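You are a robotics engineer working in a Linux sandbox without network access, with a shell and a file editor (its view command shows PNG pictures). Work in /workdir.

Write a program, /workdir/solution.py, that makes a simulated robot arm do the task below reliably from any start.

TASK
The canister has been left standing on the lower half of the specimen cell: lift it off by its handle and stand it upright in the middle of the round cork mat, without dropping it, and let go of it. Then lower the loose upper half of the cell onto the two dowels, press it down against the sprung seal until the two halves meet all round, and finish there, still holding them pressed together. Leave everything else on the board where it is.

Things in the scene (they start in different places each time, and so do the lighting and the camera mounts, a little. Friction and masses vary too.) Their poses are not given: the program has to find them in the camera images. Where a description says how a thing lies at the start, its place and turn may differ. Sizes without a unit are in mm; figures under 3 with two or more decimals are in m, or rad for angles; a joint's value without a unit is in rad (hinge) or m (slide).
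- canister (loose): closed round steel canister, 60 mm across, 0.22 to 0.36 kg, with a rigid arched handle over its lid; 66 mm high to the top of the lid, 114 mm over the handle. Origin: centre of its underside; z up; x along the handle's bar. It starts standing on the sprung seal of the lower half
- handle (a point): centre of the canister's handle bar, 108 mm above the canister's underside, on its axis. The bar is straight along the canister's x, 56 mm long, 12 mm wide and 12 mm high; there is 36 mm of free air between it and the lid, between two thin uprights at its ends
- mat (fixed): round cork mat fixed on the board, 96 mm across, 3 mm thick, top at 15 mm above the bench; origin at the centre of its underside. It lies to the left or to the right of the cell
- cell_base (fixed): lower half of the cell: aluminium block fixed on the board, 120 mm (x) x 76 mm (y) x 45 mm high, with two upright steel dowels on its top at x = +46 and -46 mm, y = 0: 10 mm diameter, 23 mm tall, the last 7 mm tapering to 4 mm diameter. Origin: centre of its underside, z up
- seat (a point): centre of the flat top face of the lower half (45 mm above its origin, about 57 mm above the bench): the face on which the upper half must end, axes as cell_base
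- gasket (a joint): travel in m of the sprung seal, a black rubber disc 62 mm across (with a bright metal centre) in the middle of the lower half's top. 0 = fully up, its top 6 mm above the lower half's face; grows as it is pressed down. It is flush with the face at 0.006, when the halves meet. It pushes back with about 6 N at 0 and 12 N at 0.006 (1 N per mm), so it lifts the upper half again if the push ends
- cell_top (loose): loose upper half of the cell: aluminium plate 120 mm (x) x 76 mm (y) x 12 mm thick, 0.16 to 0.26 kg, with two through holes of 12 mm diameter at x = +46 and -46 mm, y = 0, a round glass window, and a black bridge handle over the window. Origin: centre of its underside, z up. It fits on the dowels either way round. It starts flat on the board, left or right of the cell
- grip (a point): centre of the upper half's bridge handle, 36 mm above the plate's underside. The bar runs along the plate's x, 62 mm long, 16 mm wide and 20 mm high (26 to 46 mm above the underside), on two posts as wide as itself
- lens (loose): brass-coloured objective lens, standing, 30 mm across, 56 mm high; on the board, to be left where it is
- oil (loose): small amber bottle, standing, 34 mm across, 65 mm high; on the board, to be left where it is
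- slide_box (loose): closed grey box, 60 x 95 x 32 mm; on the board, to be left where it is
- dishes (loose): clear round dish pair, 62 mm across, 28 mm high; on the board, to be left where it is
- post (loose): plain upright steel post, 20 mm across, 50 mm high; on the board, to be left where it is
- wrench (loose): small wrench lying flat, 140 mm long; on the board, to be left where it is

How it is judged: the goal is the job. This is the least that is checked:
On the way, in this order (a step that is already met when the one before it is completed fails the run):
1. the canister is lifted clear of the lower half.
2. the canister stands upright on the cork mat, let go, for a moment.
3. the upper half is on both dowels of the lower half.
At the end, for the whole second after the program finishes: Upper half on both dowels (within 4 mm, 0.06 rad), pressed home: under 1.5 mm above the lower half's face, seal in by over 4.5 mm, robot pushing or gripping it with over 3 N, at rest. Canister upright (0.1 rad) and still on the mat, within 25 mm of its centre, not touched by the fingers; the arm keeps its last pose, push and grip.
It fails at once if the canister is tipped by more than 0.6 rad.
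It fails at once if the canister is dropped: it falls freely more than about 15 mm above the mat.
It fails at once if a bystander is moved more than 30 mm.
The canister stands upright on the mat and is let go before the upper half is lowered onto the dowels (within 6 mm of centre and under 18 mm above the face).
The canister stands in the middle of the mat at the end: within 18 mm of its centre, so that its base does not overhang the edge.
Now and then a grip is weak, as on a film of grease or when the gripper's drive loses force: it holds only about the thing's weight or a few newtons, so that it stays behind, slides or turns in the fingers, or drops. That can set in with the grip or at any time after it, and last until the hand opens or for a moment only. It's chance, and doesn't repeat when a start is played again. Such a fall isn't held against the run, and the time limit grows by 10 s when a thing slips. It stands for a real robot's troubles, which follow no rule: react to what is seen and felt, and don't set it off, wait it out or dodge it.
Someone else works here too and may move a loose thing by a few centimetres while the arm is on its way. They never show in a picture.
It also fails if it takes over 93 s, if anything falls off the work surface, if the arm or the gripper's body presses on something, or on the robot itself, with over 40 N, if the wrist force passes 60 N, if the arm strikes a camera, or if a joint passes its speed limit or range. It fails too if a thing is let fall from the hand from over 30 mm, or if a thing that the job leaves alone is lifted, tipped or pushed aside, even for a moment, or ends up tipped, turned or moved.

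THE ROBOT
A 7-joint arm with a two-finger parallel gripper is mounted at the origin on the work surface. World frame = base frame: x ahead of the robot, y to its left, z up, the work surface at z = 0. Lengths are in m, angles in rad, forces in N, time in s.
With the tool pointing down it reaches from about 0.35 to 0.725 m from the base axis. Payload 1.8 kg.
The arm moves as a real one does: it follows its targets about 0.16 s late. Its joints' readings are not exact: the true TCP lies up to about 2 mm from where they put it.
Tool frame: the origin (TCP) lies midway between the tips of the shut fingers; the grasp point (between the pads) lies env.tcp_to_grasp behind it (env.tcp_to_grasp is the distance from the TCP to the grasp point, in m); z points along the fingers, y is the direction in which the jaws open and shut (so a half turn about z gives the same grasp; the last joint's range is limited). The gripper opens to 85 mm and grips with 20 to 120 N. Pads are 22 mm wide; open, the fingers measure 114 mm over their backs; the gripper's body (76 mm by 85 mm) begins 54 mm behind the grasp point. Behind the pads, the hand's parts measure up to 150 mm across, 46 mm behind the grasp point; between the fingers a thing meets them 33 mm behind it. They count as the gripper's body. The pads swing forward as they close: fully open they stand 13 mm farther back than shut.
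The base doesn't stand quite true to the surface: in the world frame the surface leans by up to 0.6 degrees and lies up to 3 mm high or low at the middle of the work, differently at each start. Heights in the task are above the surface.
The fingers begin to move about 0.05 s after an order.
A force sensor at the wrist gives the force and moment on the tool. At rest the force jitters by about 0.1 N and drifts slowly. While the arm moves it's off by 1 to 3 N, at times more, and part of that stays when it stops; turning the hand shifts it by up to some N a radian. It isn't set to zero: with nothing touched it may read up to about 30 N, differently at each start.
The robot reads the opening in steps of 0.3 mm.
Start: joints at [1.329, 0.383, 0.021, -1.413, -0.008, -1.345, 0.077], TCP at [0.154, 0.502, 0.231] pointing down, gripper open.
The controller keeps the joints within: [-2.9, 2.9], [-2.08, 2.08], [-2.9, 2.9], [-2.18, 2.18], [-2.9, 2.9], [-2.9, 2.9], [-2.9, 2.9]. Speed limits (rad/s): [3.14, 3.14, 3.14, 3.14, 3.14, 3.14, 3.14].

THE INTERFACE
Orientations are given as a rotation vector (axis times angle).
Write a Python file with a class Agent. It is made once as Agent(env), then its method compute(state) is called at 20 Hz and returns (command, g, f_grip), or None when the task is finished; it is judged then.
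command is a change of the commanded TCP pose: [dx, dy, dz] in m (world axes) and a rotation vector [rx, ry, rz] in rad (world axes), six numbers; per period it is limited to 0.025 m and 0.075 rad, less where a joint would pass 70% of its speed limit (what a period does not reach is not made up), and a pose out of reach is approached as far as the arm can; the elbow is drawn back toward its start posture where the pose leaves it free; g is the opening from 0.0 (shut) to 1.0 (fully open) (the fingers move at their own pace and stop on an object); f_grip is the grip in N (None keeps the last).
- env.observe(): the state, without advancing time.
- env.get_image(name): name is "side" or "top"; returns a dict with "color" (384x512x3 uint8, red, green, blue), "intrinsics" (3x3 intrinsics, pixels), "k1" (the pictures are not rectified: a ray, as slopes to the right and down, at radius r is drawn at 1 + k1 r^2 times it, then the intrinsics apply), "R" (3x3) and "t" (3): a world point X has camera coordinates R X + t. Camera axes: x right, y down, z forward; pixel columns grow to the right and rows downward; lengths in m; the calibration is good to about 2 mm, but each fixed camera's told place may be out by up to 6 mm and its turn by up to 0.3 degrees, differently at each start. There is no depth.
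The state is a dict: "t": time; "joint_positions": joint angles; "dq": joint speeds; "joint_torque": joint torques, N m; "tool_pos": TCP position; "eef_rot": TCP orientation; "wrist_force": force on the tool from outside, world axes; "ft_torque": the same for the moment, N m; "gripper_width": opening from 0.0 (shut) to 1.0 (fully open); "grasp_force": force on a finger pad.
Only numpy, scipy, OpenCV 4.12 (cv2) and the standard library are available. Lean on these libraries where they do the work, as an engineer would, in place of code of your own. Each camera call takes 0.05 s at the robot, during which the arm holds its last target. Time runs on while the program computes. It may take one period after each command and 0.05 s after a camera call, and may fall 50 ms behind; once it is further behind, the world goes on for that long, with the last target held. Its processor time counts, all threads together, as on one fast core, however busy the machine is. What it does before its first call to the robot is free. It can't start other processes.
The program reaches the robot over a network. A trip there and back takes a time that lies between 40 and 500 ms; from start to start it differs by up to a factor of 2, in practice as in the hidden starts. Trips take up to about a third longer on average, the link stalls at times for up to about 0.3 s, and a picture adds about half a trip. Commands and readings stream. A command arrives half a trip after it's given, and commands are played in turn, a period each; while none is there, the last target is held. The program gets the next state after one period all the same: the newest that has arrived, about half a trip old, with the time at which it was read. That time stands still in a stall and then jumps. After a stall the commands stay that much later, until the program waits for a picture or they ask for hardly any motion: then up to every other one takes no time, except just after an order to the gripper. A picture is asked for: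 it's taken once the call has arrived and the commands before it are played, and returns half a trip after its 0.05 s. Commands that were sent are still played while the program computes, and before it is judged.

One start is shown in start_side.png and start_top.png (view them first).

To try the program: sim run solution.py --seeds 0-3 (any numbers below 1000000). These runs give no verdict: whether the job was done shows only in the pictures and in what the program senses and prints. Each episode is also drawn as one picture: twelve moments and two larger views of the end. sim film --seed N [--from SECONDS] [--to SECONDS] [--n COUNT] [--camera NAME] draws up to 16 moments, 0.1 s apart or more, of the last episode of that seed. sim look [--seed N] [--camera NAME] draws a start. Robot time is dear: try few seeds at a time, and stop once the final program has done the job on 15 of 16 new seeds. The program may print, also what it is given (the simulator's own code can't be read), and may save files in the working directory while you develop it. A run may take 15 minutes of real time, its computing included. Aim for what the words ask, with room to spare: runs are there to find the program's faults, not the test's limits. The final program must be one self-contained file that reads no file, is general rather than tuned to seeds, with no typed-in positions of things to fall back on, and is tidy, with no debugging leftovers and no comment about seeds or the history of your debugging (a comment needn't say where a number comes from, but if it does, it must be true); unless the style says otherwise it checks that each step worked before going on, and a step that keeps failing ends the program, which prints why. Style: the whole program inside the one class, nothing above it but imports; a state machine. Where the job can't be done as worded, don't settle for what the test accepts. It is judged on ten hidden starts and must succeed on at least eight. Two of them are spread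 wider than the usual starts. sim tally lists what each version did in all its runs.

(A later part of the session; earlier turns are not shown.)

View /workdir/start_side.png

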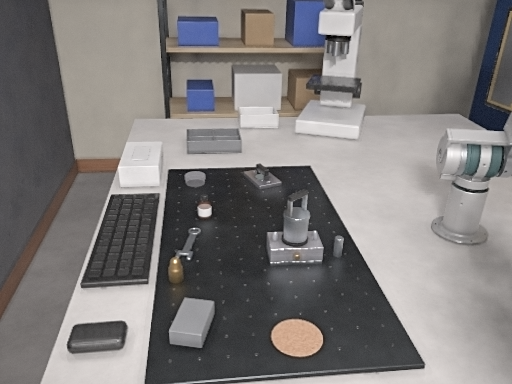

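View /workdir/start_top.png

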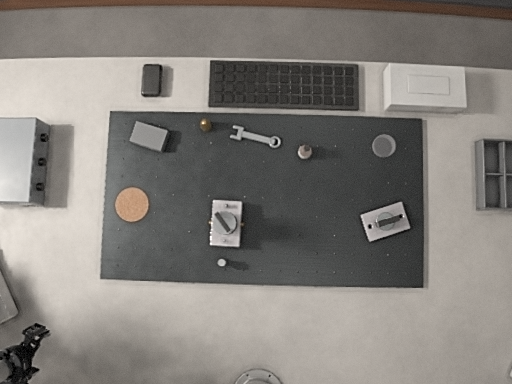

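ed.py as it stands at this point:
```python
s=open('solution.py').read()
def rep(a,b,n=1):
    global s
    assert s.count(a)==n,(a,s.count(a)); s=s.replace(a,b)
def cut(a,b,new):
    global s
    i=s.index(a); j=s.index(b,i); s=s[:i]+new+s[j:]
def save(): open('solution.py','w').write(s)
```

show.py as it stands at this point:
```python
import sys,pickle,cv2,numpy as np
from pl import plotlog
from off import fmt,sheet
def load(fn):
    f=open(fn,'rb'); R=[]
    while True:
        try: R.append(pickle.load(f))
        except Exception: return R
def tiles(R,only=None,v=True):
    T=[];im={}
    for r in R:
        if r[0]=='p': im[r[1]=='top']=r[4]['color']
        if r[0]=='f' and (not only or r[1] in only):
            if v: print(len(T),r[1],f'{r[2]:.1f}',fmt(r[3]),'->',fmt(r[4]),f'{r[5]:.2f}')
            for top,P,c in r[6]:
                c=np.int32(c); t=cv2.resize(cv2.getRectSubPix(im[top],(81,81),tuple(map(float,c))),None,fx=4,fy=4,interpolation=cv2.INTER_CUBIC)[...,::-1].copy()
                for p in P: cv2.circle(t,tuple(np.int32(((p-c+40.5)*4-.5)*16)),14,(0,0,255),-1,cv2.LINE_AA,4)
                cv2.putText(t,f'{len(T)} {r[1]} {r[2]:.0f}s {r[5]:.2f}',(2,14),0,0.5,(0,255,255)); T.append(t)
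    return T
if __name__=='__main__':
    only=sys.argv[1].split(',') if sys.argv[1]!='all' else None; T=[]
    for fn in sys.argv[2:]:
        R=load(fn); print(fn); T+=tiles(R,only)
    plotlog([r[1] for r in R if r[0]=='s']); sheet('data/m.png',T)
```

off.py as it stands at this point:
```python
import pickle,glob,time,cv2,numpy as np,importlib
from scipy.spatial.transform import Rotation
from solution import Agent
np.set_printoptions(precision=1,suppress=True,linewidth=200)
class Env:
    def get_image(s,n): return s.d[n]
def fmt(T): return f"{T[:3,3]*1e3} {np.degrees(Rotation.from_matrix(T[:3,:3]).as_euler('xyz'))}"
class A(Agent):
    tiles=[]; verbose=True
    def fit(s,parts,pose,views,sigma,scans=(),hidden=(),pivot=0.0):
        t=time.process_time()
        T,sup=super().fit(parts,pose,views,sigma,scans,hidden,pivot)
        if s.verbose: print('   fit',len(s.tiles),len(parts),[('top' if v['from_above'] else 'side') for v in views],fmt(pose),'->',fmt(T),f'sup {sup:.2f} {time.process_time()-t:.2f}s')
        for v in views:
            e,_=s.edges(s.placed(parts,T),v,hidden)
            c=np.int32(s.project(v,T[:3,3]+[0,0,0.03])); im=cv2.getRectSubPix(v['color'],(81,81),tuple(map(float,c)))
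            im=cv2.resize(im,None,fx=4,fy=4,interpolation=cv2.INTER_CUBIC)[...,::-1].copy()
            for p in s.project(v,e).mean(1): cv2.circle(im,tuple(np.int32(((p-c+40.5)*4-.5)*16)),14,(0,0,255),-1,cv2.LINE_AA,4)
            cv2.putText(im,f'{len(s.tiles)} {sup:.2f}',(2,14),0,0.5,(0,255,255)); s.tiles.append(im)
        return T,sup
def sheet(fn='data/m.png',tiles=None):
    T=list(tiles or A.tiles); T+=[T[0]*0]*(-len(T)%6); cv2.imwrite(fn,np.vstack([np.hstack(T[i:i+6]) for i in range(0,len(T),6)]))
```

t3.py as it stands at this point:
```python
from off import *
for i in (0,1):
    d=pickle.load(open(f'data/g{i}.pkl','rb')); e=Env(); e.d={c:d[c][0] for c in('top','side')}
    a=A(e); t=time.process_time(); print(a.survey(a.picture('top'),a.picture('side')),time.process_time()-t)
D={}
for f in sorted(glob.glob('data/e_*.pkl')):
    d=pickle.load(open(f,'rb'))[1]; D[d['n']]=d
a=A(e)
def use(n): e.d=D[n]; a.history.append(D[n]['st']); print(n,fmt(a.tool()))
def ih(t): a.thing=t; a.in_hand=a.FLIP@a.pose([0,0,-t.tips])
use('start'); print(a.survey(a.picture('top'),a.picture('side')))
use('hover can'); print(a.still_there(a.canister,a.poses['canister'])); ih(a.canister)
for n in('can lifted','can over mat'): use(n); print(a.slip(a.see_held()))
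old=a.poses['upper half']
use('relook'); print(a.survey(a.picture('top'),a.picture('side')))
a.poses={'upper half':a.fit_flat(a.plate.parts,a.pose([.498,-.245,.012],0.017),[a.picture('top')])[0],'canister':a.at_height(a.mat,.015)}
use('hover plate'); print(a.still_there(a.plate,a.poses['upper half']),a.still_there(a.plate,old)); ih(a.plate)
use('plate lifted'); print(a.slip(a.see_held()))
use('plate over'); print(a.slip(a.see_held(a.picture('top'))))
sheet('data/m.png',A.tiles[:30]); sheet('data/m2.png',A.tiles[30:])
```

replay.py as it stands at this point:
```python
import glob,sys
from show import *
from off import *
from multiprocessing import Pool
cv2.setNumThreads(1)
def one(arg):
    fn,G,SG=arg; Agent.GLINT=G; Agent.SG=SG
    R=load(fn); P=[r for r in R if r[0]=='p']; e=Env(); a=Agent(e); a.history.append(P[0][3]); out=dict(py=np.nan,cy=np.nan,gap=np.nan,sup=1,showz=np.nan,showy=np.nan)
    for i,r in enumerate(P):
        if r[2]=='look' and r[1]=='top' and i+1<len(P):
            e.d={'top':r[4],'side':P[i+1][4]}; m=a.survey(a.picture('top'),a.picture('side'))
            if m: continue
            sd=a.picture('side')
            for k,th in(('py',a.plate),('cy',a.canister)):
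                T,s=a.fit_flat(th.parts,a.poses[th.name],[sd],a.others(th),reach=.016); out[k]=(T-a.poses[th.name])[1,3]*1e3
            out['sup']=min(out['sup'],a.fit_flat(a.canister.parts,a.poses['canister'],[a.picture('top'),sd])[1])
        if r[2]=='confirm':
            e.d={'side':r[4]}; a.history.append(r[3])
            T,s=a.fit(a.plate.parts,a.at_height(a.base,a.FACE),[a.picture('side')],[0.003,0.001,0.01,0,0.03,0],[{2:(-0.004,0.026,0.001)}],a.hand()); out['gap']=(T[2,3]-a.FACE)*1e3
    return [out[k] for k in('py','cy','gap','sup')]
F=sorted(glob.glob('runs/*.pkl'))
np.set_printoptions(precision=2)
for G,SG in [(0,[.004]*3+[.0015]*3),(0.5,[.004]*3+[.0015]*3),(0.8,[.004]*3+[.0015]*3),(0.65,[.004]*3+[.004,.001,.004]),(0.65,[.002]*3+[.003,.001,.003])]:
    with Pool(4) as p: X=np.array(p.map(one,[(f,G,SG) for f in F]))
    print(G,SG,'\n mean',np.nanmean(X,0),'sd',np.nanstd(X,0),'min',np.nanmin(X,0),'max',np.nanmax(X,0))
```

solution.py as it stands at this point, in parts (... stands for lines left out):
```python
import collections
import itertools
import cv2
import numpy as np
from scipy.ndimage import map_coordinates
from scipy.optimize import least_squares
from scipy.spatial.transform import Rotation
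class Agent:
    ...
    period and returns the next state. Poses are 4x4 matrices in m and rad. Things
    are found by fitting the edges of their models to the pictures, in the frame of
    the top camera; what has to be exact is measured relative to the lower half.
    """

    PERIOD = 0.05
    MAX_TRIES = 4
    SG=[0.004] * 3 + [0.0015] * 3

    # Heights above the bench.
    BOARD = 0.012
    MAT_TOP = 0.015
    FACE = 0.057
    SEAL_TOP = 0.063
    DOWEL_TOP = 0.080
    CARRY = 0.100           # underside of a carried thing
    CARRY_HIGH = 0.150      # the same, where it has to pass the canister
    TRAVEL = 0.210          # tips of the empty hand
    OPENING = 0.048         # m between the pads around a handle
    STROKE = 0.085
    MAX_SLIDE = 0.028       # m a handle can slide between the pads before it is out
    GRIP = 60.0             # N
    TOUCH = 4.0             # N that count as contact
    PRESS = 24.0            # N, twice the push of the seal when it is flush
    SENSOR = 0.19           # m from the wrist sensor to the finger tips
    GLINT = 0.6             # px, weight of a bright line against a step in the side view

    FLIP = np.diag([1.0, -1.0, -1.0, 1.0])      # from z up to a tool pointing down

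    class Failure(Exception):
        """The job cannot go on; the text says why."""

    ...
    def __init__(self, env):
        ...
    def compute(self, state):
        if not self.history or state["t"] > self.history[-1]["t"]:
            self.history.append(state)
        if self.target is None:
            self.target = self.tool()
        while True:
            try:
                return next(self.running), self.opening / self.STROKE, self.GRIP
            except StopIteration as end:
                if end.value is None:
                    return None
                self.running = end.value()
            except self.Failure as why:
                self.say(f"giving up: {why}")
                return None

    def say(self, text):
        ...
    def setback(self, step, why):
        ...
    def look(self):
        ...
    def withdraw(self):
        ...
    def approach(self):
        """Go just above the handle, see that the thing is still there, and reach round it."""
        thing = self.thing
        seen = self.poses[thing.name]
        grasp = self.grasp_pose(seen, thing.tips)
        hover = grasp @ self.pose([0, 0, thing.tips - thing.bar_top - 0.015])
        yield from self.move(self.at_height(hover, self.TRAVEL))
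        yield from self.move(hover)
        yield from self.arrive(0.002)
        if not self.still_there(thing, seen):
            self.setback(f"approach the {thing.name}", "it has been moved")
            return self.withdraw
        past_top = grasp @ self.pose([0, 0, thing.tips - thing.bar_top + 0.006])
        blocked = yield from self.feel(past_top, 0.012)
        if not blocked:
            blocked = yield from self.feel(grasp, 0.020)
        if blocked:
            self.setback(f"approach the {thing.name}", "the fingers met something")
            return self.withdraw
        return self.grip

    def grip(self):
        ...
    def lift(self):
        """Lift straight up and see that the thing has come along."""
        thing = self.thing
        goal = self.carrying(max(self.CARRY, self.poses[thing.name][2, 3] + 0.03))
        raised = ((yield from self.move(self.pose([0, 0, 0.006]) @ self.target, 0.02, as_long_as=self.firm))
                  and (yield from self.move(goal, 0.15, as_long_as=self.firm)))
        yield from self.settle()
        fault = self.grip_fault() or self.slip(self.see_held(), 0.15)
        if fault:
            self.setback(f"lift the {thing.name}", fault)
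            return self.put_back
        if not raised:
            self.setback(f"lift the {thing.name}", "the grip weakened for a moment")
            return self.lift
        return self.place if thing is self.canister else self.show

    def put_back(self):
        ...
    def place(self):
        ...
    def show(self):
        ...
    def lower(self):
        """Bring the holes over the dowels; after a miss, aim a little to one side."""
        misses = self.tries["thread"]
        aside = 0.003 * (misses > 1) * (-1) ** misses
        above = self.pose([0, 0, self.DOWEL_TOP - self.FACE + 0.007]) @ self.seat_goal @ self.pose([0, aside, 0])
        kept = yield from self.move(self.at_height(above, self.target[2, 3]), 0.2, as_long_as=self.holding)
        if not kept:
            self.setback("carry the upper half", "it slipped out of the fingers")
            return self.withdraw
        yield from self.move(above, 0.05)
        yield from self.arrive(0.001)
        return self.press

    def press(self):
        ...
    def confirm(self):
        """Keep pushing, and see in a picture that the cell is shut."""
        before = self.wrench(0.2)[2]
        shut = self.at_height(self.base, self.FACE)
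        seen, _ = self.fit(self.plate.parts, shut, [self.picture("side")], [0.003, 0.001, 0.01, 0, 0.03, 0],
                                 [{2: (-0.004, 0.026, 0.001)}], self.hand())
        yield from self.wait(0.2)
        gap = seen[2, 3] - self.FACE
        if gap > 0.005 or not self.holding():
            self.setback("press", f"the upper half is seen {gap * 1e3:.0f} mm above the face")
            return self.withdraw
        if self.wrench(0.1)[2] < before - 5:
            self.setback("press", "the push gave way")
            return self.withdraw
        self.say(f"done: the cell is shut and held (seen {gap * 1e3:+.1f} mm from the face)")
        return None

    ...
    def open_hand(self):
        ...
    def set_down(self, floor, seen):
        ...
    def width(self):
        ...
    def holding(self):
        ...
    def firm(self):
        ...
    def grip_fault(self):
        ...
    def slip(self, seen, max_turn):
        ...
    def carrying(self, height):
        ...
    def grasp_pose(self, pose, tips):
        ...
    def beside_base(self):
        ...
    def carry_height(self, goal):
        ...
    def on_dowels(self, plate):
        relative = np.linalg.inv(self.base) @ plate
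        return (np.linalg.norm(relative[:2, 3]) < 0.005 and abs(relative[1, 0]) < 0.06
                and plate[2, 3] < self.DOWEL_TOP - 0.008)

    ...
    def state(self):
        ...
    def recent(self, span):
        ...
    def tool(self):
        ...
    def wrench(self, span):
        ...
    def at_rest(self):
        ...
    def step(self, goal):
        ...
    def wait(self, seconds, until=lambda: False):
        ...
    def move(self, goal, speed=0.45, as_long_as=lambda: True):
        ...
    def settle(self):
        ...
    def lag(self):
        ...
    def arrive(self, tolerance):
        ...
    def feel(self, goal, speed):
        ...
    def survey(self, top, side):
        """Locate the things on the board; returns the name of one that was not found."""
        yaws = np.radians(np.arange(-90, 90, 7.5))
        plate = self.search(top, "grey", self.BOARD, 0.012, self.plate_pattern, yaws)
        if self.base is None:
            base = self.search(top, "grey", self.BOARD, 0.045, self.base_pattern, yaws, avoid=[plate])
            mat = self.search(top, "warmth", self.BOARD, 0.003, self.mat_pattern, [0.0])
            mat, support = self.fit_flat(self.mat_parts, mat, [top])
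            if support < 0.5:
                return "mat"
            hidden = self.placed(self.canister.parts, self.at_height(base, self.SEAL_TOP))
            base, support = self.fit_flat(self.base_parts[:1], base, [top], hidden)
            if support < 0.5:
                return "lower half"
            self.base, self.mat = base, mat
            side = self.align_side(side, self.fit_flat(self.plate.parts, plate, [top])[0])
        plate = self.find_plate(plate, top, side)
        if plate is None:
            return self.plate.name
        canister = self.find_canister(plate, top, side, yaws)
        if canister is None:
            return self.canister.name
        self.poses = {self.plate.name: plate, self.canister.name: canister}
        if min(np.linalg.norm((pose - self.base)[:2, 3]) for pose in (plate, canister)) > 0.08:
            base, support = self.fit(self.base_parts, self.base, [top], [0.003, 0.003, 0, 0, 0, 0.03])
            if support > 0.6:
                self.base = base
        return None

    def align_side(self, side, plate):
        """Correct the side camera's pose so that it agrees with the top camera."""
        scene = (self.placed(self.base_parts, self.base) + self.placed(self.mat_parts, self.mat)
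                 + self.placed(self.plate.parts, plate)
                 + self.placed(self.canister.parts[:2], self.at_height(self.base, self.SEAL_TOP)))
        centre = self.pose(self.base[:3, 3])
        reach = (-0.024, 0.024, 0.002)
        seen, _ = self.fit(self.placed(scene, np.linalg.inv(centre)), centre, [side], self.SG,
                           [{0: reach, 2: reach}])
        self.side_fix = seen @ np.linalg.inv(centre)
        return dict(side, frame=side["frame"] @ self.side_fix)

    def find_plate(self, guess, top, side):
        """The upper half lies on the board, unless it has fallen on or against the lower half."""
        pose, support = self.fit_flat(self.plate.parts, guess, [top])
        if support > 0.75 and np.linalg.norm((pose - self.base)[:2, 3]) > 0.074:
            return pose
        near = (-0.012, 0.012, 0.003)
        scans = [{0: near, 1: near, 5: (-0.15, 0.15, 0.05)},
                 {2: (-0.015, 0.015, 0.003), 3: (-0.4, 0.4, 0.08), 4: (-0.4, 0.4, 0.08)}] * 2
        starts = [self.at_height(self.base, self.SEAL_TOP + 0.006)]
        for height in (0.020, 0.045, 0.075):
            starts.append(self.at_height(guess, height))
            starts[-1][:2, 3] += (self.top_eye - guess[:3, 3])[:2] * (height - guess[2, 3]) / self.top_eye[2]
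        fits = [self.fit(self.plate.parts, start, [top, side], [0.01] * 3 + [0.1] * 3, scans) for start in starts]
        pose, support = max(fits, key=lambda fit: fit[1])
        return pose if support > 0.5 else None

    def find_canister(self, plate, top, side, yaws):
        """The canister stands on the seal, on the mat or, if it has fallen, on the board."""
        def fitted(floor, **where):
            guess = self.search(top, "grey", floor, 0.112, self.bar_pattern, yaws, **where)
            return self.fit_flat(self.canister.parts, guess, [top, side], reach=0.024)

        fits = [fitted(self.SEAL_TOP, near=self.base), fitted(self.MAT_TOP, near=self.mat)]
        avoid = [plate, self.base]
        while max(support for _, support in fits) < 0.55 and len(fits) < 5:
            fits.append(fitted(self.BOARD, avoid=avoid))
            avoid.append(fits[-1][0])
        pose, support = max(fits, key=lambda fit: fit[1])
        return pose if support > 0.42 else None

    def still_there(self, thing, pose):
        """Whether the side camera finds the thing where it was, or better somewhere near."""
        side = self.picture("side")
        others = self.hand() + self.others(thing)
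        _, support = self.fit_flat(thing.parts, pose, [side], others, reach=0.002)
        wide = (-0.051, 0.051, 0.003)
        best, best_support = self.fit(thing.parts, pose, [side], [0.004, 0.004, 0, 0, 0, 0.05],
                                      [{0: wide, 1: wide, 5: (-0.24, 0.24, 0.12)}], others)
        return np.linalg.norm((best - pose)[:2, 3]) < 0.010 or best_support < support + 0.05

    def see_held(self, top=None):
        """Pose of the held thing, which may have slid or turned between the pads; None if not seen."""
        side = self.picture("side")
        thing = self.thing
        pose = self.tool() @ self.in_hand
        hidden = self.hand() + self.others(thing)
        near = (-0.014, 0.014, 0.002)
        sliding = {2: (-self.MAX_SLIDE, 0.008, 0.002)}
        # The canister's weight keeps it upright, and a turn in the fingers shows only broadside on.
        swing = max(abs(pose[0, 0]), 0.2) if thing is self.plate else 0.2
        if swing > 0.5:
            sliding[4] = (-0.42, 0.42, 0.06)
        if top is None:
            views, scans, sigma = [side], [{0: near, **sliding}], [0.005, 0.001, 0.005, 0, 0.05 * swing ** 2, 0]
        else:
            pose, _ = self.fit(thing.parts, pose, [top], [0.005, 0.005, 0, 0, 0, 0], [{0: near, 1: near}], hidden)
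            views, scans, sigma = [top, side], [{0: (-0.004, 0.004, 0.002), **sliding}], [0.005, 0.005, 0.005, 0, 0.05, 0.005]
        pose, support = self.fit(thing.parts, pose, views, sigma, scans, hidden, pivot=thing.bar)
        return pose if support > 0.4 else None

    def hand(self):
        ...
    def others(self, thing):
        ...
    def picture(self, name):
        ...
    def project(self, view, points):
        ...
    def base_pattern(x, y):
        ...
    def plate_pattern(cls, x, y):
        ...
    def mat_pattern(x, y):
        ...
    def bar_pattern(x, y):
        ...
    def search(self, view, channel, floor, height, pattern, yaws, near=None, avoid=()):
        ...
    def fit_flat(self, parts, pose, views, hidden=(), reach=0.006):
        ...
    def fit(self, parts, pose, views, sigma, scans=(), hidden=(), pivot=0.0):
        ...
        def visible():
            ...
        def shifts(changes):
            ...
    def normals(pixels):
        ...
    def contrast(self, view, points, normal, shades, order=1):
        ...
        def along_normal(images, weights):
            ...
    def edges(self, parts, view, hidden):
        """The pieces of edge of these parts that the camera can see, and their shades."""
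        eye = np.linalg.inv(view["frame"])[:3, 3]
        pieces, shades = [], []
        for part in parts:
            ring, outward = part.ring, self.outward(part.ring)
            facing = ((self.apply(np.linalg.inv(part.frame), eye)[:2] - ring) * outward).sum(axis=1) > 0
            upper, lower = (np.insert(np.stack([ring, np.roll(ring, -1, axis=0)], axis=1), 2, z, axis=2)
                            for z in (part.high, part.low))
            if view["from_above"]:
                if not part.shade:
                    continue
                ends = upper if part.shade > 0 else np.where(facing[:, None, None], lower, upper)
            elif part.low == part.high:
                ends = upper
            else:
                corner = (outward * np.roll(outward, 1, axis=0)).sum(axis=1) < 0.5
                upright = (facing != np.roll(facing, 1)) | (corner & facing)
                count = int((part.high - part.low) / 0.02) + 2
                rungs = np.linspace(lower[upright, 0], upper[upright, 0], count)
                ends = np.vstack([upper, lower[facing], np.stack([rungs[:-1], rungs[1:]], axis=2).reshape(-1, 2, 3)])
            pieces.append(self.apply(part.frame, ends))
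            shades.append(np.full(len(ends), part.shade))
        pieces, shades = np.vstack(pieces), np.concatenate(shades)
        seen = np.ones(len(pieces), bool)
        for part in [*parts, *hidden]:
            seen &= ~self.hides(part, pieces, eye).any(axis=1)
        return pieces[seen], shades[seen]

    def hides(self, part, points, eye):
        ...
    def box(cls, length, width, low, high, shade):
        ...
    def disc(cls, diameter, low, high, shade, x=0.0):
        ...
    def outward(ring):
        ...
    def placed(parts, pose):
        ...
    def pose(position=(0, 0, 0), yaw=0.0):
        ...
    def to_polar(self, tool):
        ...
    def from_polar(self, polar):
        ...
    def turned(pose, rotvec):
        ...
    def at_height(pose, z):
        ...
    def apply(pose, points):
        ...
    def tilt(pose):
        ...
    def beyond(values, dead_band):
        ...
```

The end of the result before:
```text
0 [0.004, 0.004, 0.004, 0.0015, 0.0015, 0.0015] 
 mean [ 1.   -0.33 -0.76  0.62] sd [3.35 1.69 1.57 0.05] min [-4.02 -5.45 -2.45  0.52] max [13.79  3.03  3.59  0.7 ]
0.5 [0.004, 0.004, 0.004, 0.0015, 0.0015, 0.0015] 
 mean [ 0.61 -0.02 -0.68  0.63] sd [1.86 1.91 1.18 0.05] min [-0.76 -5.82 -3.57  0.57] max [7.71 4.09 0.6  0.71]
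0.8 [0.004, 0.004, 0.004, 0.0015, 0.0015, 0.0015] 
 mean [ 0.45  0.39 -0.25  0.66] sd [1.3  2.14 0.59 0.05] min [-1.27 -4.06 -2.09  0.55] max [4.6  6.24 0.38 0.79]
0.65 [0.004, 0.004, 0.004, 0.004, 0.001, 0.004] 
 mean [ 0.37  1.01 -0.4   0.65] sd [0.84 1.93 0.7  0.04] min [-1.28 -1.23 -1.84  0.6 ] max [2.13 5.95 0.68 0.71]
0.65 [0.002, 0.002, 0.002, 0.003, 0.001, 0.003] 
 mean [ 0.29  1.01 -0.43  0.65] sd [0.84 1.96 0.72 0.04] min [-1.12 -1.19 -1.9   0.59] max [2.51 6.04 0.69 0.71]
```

```bash
cd /workdir; python3 - <<'E'
from ed import *
rep("    SG=[0.004] * 3 + [0.0015] * 3\n","")
rep("[side], self.SG,\n                           [{0: reach, 2: reach}])","[side],\n                           [0.004, 0.004, 0.004, 0.004, 0.001, 0.004], [{0: reach, 2: reach}])")
rep("GLINT = 0.6 ","GLINT = 0.7 ")
cut("        near = (-0.012, 0.012, 0.003)\n","    def find_canister",'''        # (sideways, height, roll): on the dowels, tipped on top, and leaning on a long side.
        lies = [(0, 0.069, 0), (0.022, 0.070, 0.45), (0.060, 0.038, 0.72), (0.050, 0.043, 0.9)]
        starts = [self.at_height(guess, 0.02)]
        for across, height, roll in lies + [(-y, z, -roll) for y, z, roll in lies[1:]]:
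            start = self.at_height(self.base @ self.pose([0, across, 0]), height)
            starts.append(self.turned(start, -roll * self.base[:3, 0]))
        fits = [self.fit(self.plate.parts, start, [top, side], [0.01] * 3 + [0.1] * 3, [
            {0: (-0.028, 0.028, 0.004), 1: (-0.02, 0.02, 0.004), 2: (-0.008, 0.008, 0.004), 5: (-0.2, 0.2, 0.1)},
            {2: (-0.006, 0.006, 0.003), 3: (-0.2, 0.2, 0.05), 4: (-0.3, 0.3, 0.05)},
            {axis: (-0.006, 0.006, 0.002) for axis in range(3)}]) for start in starts]
        pose, support = max(fits, key=lambda fit: fit[1])
        return pose if support > 0.55 else None

''')
cut("        avoid = [plate, self.base]\n","    def see_held",'''        avoid = [plate, self.base]
        while max(support for _, support in fits) < 0.55 and len(fits) < 5:
            pose, support = fitted(self.BOARD, avoid=avoid)
            avoid.append(pose)
            fits.append((pose, support if support > 0.52 else 0.0))
        pose, support = max(fits, key=lambda fit: fit[1])
        return pose if support > 0.42 else None

    def still_there(self, thing, pose):
        """False if the side camera finds the thing clearly better somewhere else nearby."""
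        side = self.picture("side")
        others = self.hand() + self.others(thing)
        here, support = self.fit_flat(thing.parts, pose, [side], others, reach=0.006)
        wide = (-0.051, 0.051, 0.003)
        best, best_support = self.fit(thing.parts, here, [side], [0.004, 0.004, 0, 0, 0, 0.05],
                                      [{0: wide, 1: wide, 5: (-0.24, 0.24, 0.12)}], others)
        if best_support < support + 0.05:
            best = here
        # This camera looks along y, and is that much less sure of it.
        return np.linalg.norm((best - pose)[:2, 3] / [0.008, 0.012]) < 1

''')
rep('''        if not self.still_there(thing, seen):
            self.setback(f"approach the {thing.name}", "it has been moved")''','''        # Should the two cameras keep disagreeing, the top one is believed and touch is the guard.
        if self.tries[f"meet the {thing.name}"] < 2 and not self.still_there(thing, seen):
            self.setback(f"meet the {thing.name}", "it has been moved")''')
rep("self.arrive(0.001)","self.arrive(0.0015)")
rep("if gap > 0.005 or","if gap > 0.006 or")
save()
E
cat > t4.py <<'E'
import glob,sys
from show import *
from off import *
for fn in ('2646817279','2561129694'):
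    R=load(f'runs/{fn}.pkl'); P=[r for r in R if r[0]=='p' and r[2]=='look']; e=Env(); a=A(e); a.history.append(P[0][3])
    for k in (0,-2):
        A.verbose=k<0; n=len(A.tiles)
        e.d={'top':P[k][4],'side':P[k+1][4]}; t=time.process_time(); print(a.survey(a.picture('top'),a.picture('side')),time.process_time()-t)
        if k==0: del A.tiles[n:]
    print(fmt(a.poses['upper half']),a.on_dowels(a.poses['upper half']))
sheet('data/m.png',A.tiles[:24])
# hover checks
for fn in sorted(glob.glob('runs/*.pkl')):
    R=load(fn); P=[r for r in R if r[0]=='p']; e=Env(); a=A(e); A.verbose=False; out=[]
    for i,r in enumerate(P):
        a.history.append(r[3])
        if r[2]=='look' and r[1]=='top':
            e.d={'top':r[4],'side':P[i+1][4]}; a.survey(a.picture('top'),a.picture('side'))
        if r[2]=='approach':
            th=a.plate if np.linalg.norm((a.poses['canister']-a.mat)[:2,3])<.013 else a.canister
            e.d={'side':r[4]}; out.append((th.name[0],bool(a.still_there(th,a.poses[th.name]))))
    print(fn,out)
E
python3 t4.py
```

View /workdir/data/m.png

```text
None 0.725757718
   fit 0 4 ['top'] [604. -97.  12.] [0. 0. 0.] -> [603.4 -92.8  12. ] [ 0.   0.  -2.4] sup 0.28 0.02s
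   fit 1 4 ['top', 'side'] [604. -97.  20.] [0. 0. 0.] -> [601.3 -85.8  20.7] [-3.6 -1.3  7.3] sup 0.39 0.14s
   fit 3 4 ['top', 'side'] [ 597.7 -103.9   69. ] [  0.    0.  -21.5] -> [ 596.9 -102.4   54.4] [  7.4  -1.7 -20.8] sup 0.51 0.13s
   fit 5 4 ['top', 'side'] [605.7 -83.4  70. ] [-25.8   0.  -21.5] -> [613.5 -60.2  62.1] [-17.6   4.2 -30. ] sup 0.41 0.13s
   fit 7 4 ['top', 'side'] [619.7 -48.1  38. ] [-41.3   0.  -21.5] -> [625.  -55.1  36.7] [-46.2  -0.1 -21.3] sup 0.78 0.13s
   fit 9 4 ['top', 'side'] [616.  -57.4  43. ] [-51.6   0.  -21.5] -> [624.8 -56.3  36.8] [-48.   -0.3 -21.3] sup 0.77 0.12s
   fit 11 4 ['top', 'side'] [ 589.6 -124.4   70. ] [ 25.8   0.  -21.5] -> [ 595.8 -102.5   63.7] [ 26.   -1.5 -20.4] sup 0.50 0.13s
   fit 13 4 ['top', 'side'] [ 575.6 -159.7   38. ] [ 41.3  -0.  -21.5] -> [ 586.  -137.    31.1] [ 29.9  -2.2 -22.2] sup 0.36 0.10s
   fit 15 4 ['top', 'side'] [ 579.3 -150.4   43. ] [ 51.6   0.  -21.5] -> [ 588.6 -130.4   33.7] [ 49.   -3.  -13.3] sup 0.43 0.10s
   fit 17 3 ['top', 'side'] [603.7 -94.9  63. ] [ 0.  0. 75.] -> [599.2 -98.6  63. ] [ 0.   0.  76.8] sup 0.26 0.07s
   fit 19 3 ['top', 'side'] [581.5 247.5  15. ] [  0.    0.  -52.5] -> [579.8 250.7  15. ] [  0.    0.  -53.4] sup 0.68 0.06s
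None 1.44880264
[625.  -55.1  36.7] [-46.2  -0.1 -21.3] False
None 0.7151659760000002
   fit 21 4 ['top'] [ 478. -124.   12.] [0. 0. 0.] -> [ 478.3 -127.6   12. ] [0.  0.  2.4] sup 0.53 0.02s
   fit 22 4 ['top', 'side'] [ 478. -124.   20.] [0. 0. 0.] -> [ 476.7 -128.3   14.4] [-4.5 -1.9  2.3] sup 0.51 0.13s
   fit 24 4 ['top', 'side'] [ 476.7 -115.5   69. ] [0.  0.  1.8] -> [ 476.8 -120.3   61.6] [-2.7 -0.5  2. ] sup 0.69 0.12s
   fit 26 4 ['top', 'side'] [476.  -93.5  70. ] [-25.8   0.    1.8] -> [ 476.9 -122.2   61.7] [-13.1  -1.    2.3] sup 0.68 0.13s
   fit 28 4 ['top', 'side'] [474.8 -55.6  38. ] [-41.3   0.    1.8] -> [476.9 -77.   51.6] [-26.7   1.9  -6.2] sup 0.43 0.13s
   fit 30 4 ['top', 'side'] [475.1 -65.6  43. ] [-51.6   0.    1.8] -> [476.3 -91.7  54.5] [-52.   -3.9   5.3] sup 0.54 0.13s
   fit 32 4 ['top', 'side'] [ 477.4 -137.5   70. ] [25.8  0.   1.8] -> [ 478.1 -120.2   57.5] [15.9 -6.   2.5] sup 0.52 0.11s
   fit 34 4 ['top', 'side'] [ 478.5 -175.5   38. ] [41.3  0.   1.8] -> [ 469.1 -162.6   34.2] [46.4  5.5 -4.9] sup 0.43 0.09s
   fit 36 4 ['top', 'side'] [ 478.2 -165.5   43. ] [51.6  0.   1.8] -> [ 473.7 -145.3   42.9] [ 52.8   2.5 -10.5] sup 0.45 0.08s
   fit 38 3 ['top', 'side'] [ 476.7 -109.5   63. ] [0. 0. 0.] -> [481.6 -91.4  63. ] [ 0.   0.  -0.2] sup 0.32 0.06s
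   fit 40 3 ['top', 'side'] [477.1 267.6  15. ] [ 0.  0. 45.] -> [487.4 278.2  15. ] [ 0.  0. 45.] sup 0.74 0.06s
None 1.402363689
[ 476.8 -120.3   61.6] [-2.7 -0.5  2. ] True
runs/2136688613.pkl [('c', True), ('u', True)]
runs/2136696642.pkl [('c', True), ('u', True)]
runs/2266263422.pkl [('c', True), ('u', True)]
runs/2266270847.pkl [('c', True), ('u', True)]
runs/2266305698.pkl [('c', True), ('u', True)]
runs/2266308178.pkl [('c', True), ('u', False), ('u', True)]
runs/2309146739.pkl [('c', True), ('u', True)]
runs/2309246349.pkl [('c', True), ('u', True)]
runs/2427492307.pkl [('c', True), ('u', True)]
runs/2427608811.pkl [('c', True), ('u', True)]
runs/2427637413.pkl [('c', True), ('u', True), ('u', True)]
runs/2427641700.pkl [('c', True), ('u', True), ('u', True)]
runs/2561129694.pkl [('c', True), ('u', False), ('u', True), ('u', True)]
runs/2646817279.pkl [('c', True), ('u', True)]
runs/2708376579.pkl [('c', True), ('c', True), ('c', True), ('u', True)]
runs/2799108948.pkl [('c', True), ('u', True), ('u', True)]
runs/2862536448.pkl [('c', True), ('c', True), ('u', True), ('u', True)]
runs/2937824053.pkl [('c', True), ('u', True)]
```

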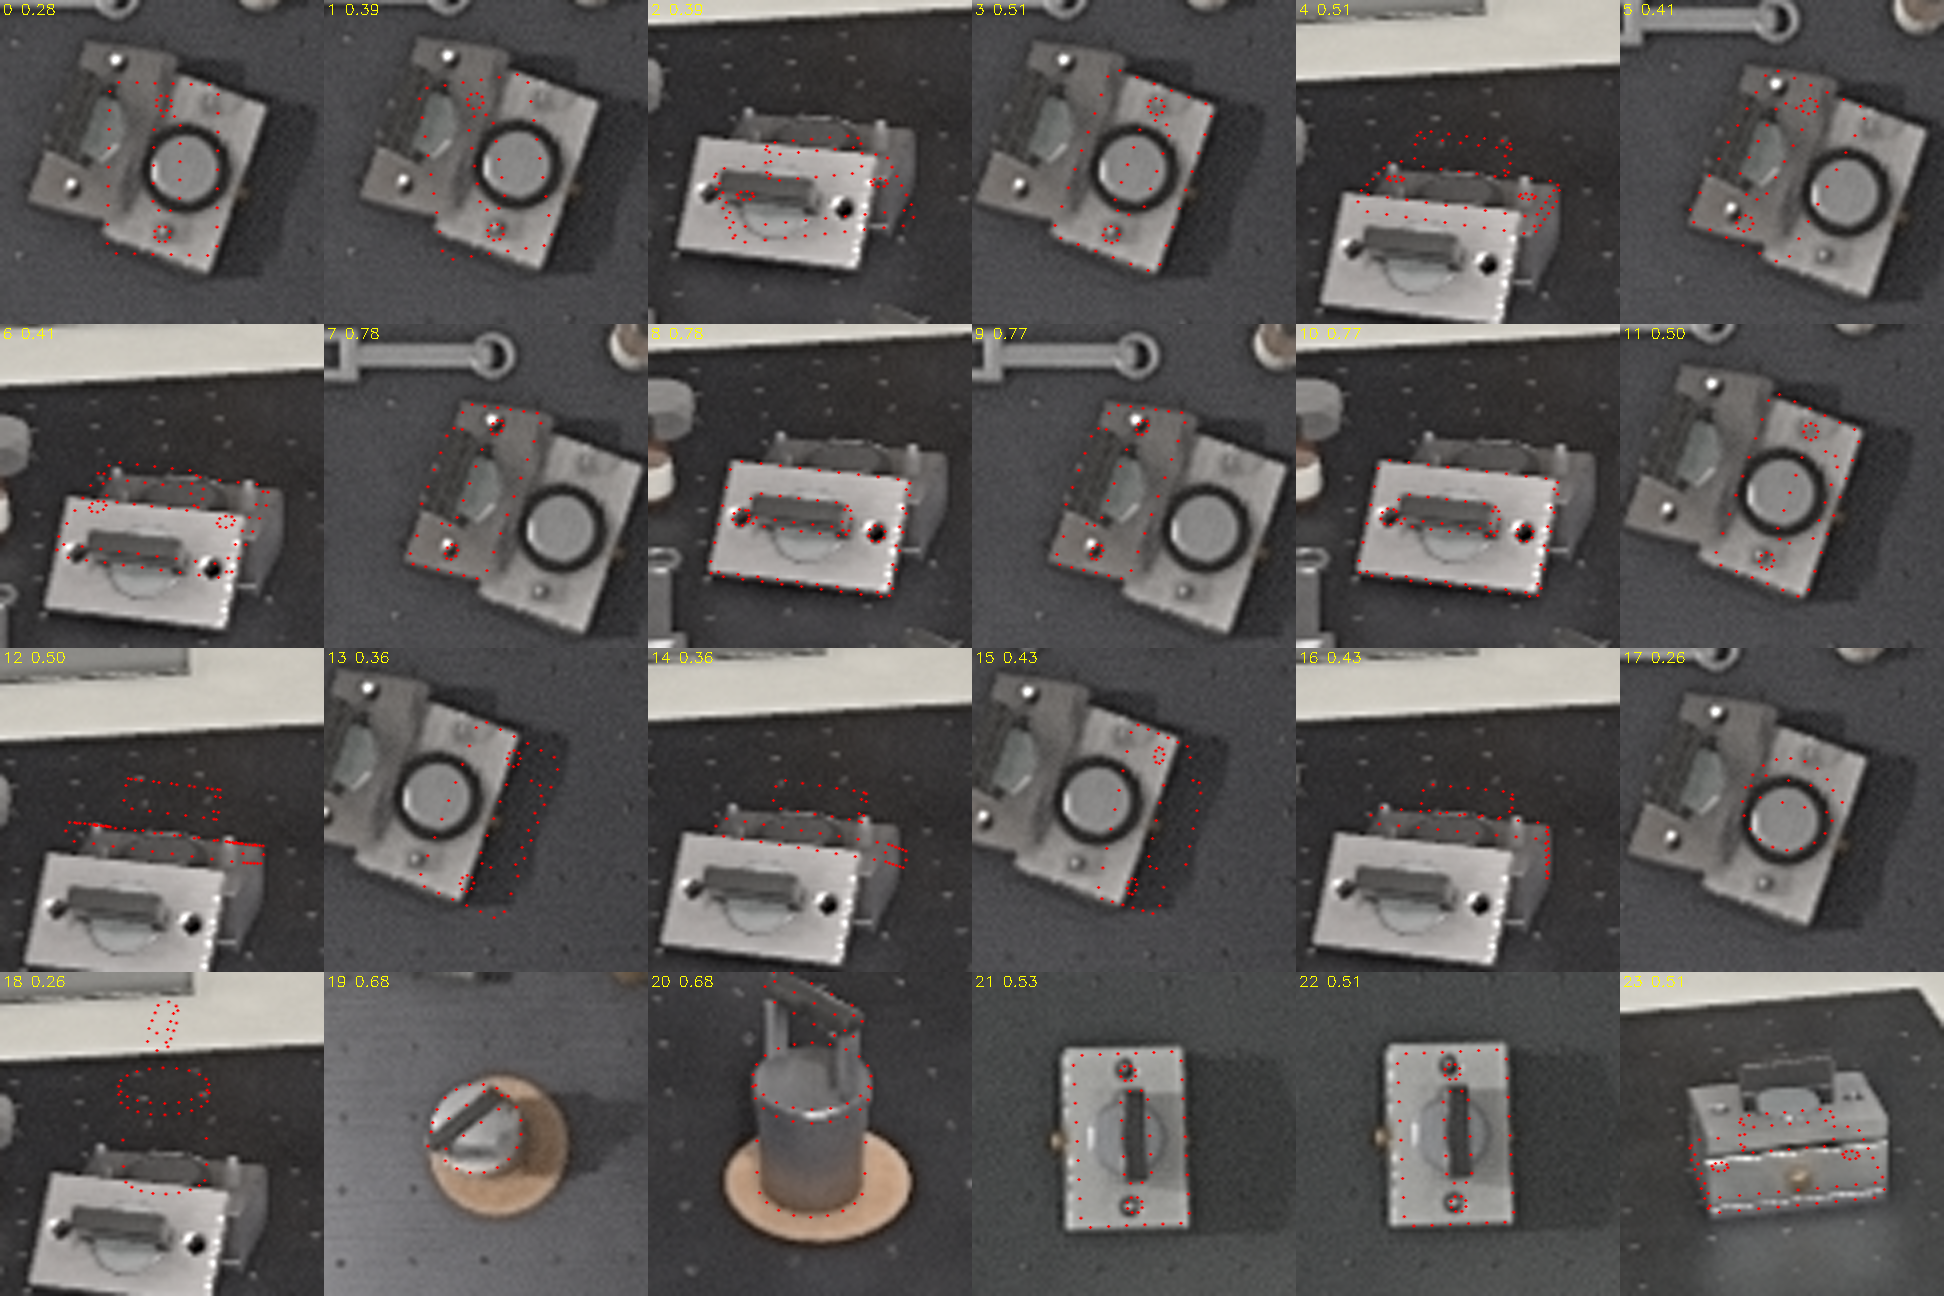

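```bash
cd /workdir; python3 - <<'E'
from ed import *
rep('''                ends = upper if part.shade > 0 else np.where(facing[:, None, None], lower, upper)
''','''                if part.shade < 0:
                    ends = np.where(facing[:, None, None], lower, upper)
                else:                   # of a tall part, the foot of a side may show as well as its top
                    ends = np.vstack([upper, lower[facing & (part.high - part.low > 0.03)]])
''')
cut("            base, support = self.fit(self.base_parts, self.base","        return None\n\n    def align_side",'''            # With the seal uncovered, its black ring is the best mark of the centre.
            base, _ = self.fit_flat(self.base_parts, self.base, [top])
            base, support = self.fit(self.base_parts[1:2], base, [top], [0.003, 0.003, 0, 0, 0, 0])
            if support > 0.7:
                self.base = base
''')
rep('''        pose, support = max(fits, key=lambda fit: fit[1])
        return pose if support > 0.55 else None
''','''        pose, support = max(fits, key=lambda fit: fit[1] + 0.05 * self.on_dowels(fit[0]))
        if support < 0.57:
            return None
        return self.at_height(self.base, self.SEAL_TOP) if self.on_dowels(pose) else pose
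''')
rep("< 0.005 and abs(relative[1, 0]) < 0.06","< 0.006 and abs(relative[1, 0]) < 0.06")
rep('''        goal = self.carrying(max(self.CARRY, self.poses[thing.name][2, 3] + 0.03))
''','''        origin = self.poses[thing.name]
        goal = self.carrying(max(self.CARRY, origin[2, 3] + 0.03) + 0.04 * self.tilt(origin))
''')
save()
E
cat > t5.py <<'E'
import glob,sys
from show import *
from off import *
A.verbose=False; TT=[]
for fn in sorted(glob.glob('runs/*.pkl')):
    R=load(fn); P=[r for r in R if r[0]=='p' and r[2]=='look']; e=Env(); a=A(e); a.history.append(P[0][3])
    e.d={'top':P[0][4],'side':P[1][4]}; a.survey(a.picture('top'),a.picture('side')); b0=a.base
    k=4 if fn[5:9] in('2708','2862') else 2
    k=6 if fn[5:9]=='2708' else k
    e.d={'top':P[k][4],'side':P[k+1][4]}; a.survey(a.picture('top'),a.picture('side')); TT.append(A.tiles[-2])
    old=[r[4] for r in R if r[0]=='f' and r[1]=='confirm' and 0] ; oc=[r[3] for r in R if r[0]=='f' and r[1]=='confirm']
    whole=a.fit_flat(a.base_parts,a.base,[a.picture('top')])[0]
    print(fn,fmt(a.base),'first',(b0-a.base)[:2,3]*1e3,'whole',(whole-a.base)[:2,3]*1e3,'used',(oc[0]-a.base)[:2,3]*1e3 if oc else '', np.degrees(b0[1,0]-a.base[1,0]).round(2))
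sheet('data/m.png',TT)
E
python3 t5.py; grep -B0 -E "^    log|END" runs/out.txt | paste - - | cut -c1-110
```

View /workdir/data/m.png

```text
runs/2136688613.pkl [ 644.9 -122.2   12. ] [  0.    0.  -25.2] first [-0.3  0.8] whole [0.  0.3] used [0.  0.3] 0.22
runs/2136696642.pkl [452.  117.2  12. ] [ 0.   0.  22.9] first [0.9 0.9] whole [0.6 0.7] used [0.3 0.2] -0.05
runs/2266263422.pkl [444.2 125.5  12. ] [  0.    0.  -11.7] first [0.7 1. ] whole [0.4 0.5] used [ 0.4 -0. ] -0.04
runs/2266270847.pkl [507.4 -57.9  12. ] [  0.   0. -22.] first [0.3 0.4] whole [0.1 0.1] used [-0.1  0.2] -0.09
runs/2266305698.pkl [511.3 -22.5  12. ] [0.  0.  4.2] first [0.5 1.3] whole [0.4 0.6] used [0.2 0.3] -0.07
runs/2266308178.pkl [530.2 -14.1  12. ] [  0.    0.  -21.5] first [0.9 0.2] whole [0.4 0.2] used [0.1 0.3] 0.13
runs/2309146739.pkl [547.7  25.1  12. ] [  0.    0.  -14.1] first [0.6 0.5] whole [0.2 0.3] used [-0.1  0.2] -0.22
runs/2309246349.pkl [ 527.  -132.8   12. ] [ 0.   0.  -6.5] first [ 0.4 -0.2] whole [ 0.2 -0.1] used [-0.   0.3] -0.13
runs/2427492307.pkl [ 604.2 -113.9   12. ] [  0.    0.  -18.5] first [-0.4  0.9] whole [-0.1  0.5] used [-0.1  0.5] 0.25
runs/2427608811.pkl [533.4 138.8  12. ] [  0.    0.  -23.4] first [0.5 0.1] whole [0.4 0.1] used [0.2 0.1] -0.11
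runs/2427637413.pkl [673.7 134.7  12. ] [  0.    0.  -12.4] first [-0.3 -0.6] whole [-0. -0.] used [ 0.  -0.1] -0.18
runs/2427641700.pkl [679.4  78.6  12. ] [ 0.   0.  18.7] first [-0.   0.2] whole [0.1 0.1] used [0.1 0.1] -0.01
runs/2561129694.pkl [ 476.8 -118.7   12. ] [0.  0.  1.5] first [-0.5 -0.4] whole [-0.1 -0.3] used [0.1 0.1] 0.08
runs/2646817279.pkl [ 598.  -104.3   12. ] [  0.    0.  -21.6] first [-0.4  0.2] whole [-0.2  0.1] used  0.19
runs/2708376579.pkl [463.2  21.5  12. ] [0.  0.  7.5] first [-0.3  0.1] whole [-0.2  0. ] used [0. 0.] 0.02
runs/2799108948.pkl [460.1  -4.5  12. ] [  0.   0. -20.] first [-0.3  0.2] whole [-0.1  0. ] used [ 0.1 -0. ] -0.06
runs/2862536448.pkl [483.1 -94.6  12. ] [0.  0.  0.7] first [-0.1  0. ] whole [-0.1 -0.1] used [-0.2  0.2] -0.14
runs/2937824053.pkl [ 524.4 -125.2   12. ] [ 0.   0.  -6.6] first [0.  0.3] whole [-0.   0.1] used [-0.1  0.2] 0.01
    log runs/2136688613.pkl	--
    END tool-goal [-0.2 -0.4 -2.3] rot [0.32 0.2  0.07] base [ 0.645 -0.122]	--
    log runs/2136696642.pkl	--
    END tool-goal [ 0.3 -0.8  0. ] rot [ 0.14 -0.23  0.07] base [0.452 0.117]	--
    log runs/2266308178.pkl	--
    END tool-goal [-0.2 -0.8 -2. ] rot [ 0.1  -0.03 -0.07] base [ 0.53  -0.014]	--
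    log runs/2266305698.pkl	--
    END tool-goal [ 0.2 -1.2 -2.4] rot [-0.05 -0.32  0.  ] base [ 0.511 -0.022]	--
    log runs/2266270847.pkl	--
    END tool-goal [ 0.6  0.  -2.8] rot [-0.3  -0.03  0.09] base [ 0.507 -0.058]	--
    log runs/2266263422.pkl	--
    END tool-goal [-0.1 -0.1 -0.5] rot [ 0.22 -0.26  0.01] base [0.445 0.125]	--
    log runs/2309246349.pkl	--
    END tool-goal [-0.  -0.  -1.1] rot [0.04 0.04 0.09] base [ 0.527 -0.132]	--
    log runs/2309146739.pkl	--
    END tool-goal [ 0.  -0.1 -3.6] rot [ 0.15 -0.28  0.01] base [0.548 0.025]	--
    log runs/2427492307.pkl	--
    END tool-goal [ 0.  -0.2 -4.2] rot [-0.1  -0.43 -0.03] base [ 0.604 -0.113]	--
    log runs/2427637413.pkl	--
    END tool-goal [ 2.3 -0.6 -7.3] rot [-0.08 -0.59  0.05] base [0.674 0.135]	--
    log runs/2427641700.pkl	--
    END tool-goal [ 0.  -0.  -0.1] rot [-0.31 -0.56  0.16] base [0.68  0.079]	--
    log runs/2427608811.pkl	--
    END tool-goal [ 0.1 -0.5 -0.1] rot [-0.02 -0.43 -0.05] base [0.534 0.139]	--
    log runs/2561129694.pkl	--
    END tool-goal [ 0.2 -0.3 -3. ] rot [ 0.75 -0.62  0.01] base [ 0.477 -0.119]	--
    log runs/2646817279.pkl	--
    END tool-goal [-333.2 -192.1  131.3] rot [-1.000e-02  1.000e-02 -2.671e+01] base [ 0.598 -0.104]	--
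    log runs/2708376579.pkl	--
    END tool-goal [ 0.2 -0.1  0.2] rot [ 0.08 -0.15  0.06] base [0.463 0.022]	--
    log runs/2799108948.pkl	--
    END tool-goal [ 0.  -0.1 -0.6] rot [-0.2  -0.55  0.09] base [ 0.46  -0.005]	--
    log runs/2862536448.pkl	--
    END tool-goal [-0.5 -1.6 -5.1] rot [ 0.32 -0.96 -0.08] base [ 0.483 -0.094]	--
    log runs/2937824053.pkl	--
    END tool-goal [0.7 0.8 0.8] rot [-0.1  -0.23 -0.04] base [ 0.524 -0.125]
```

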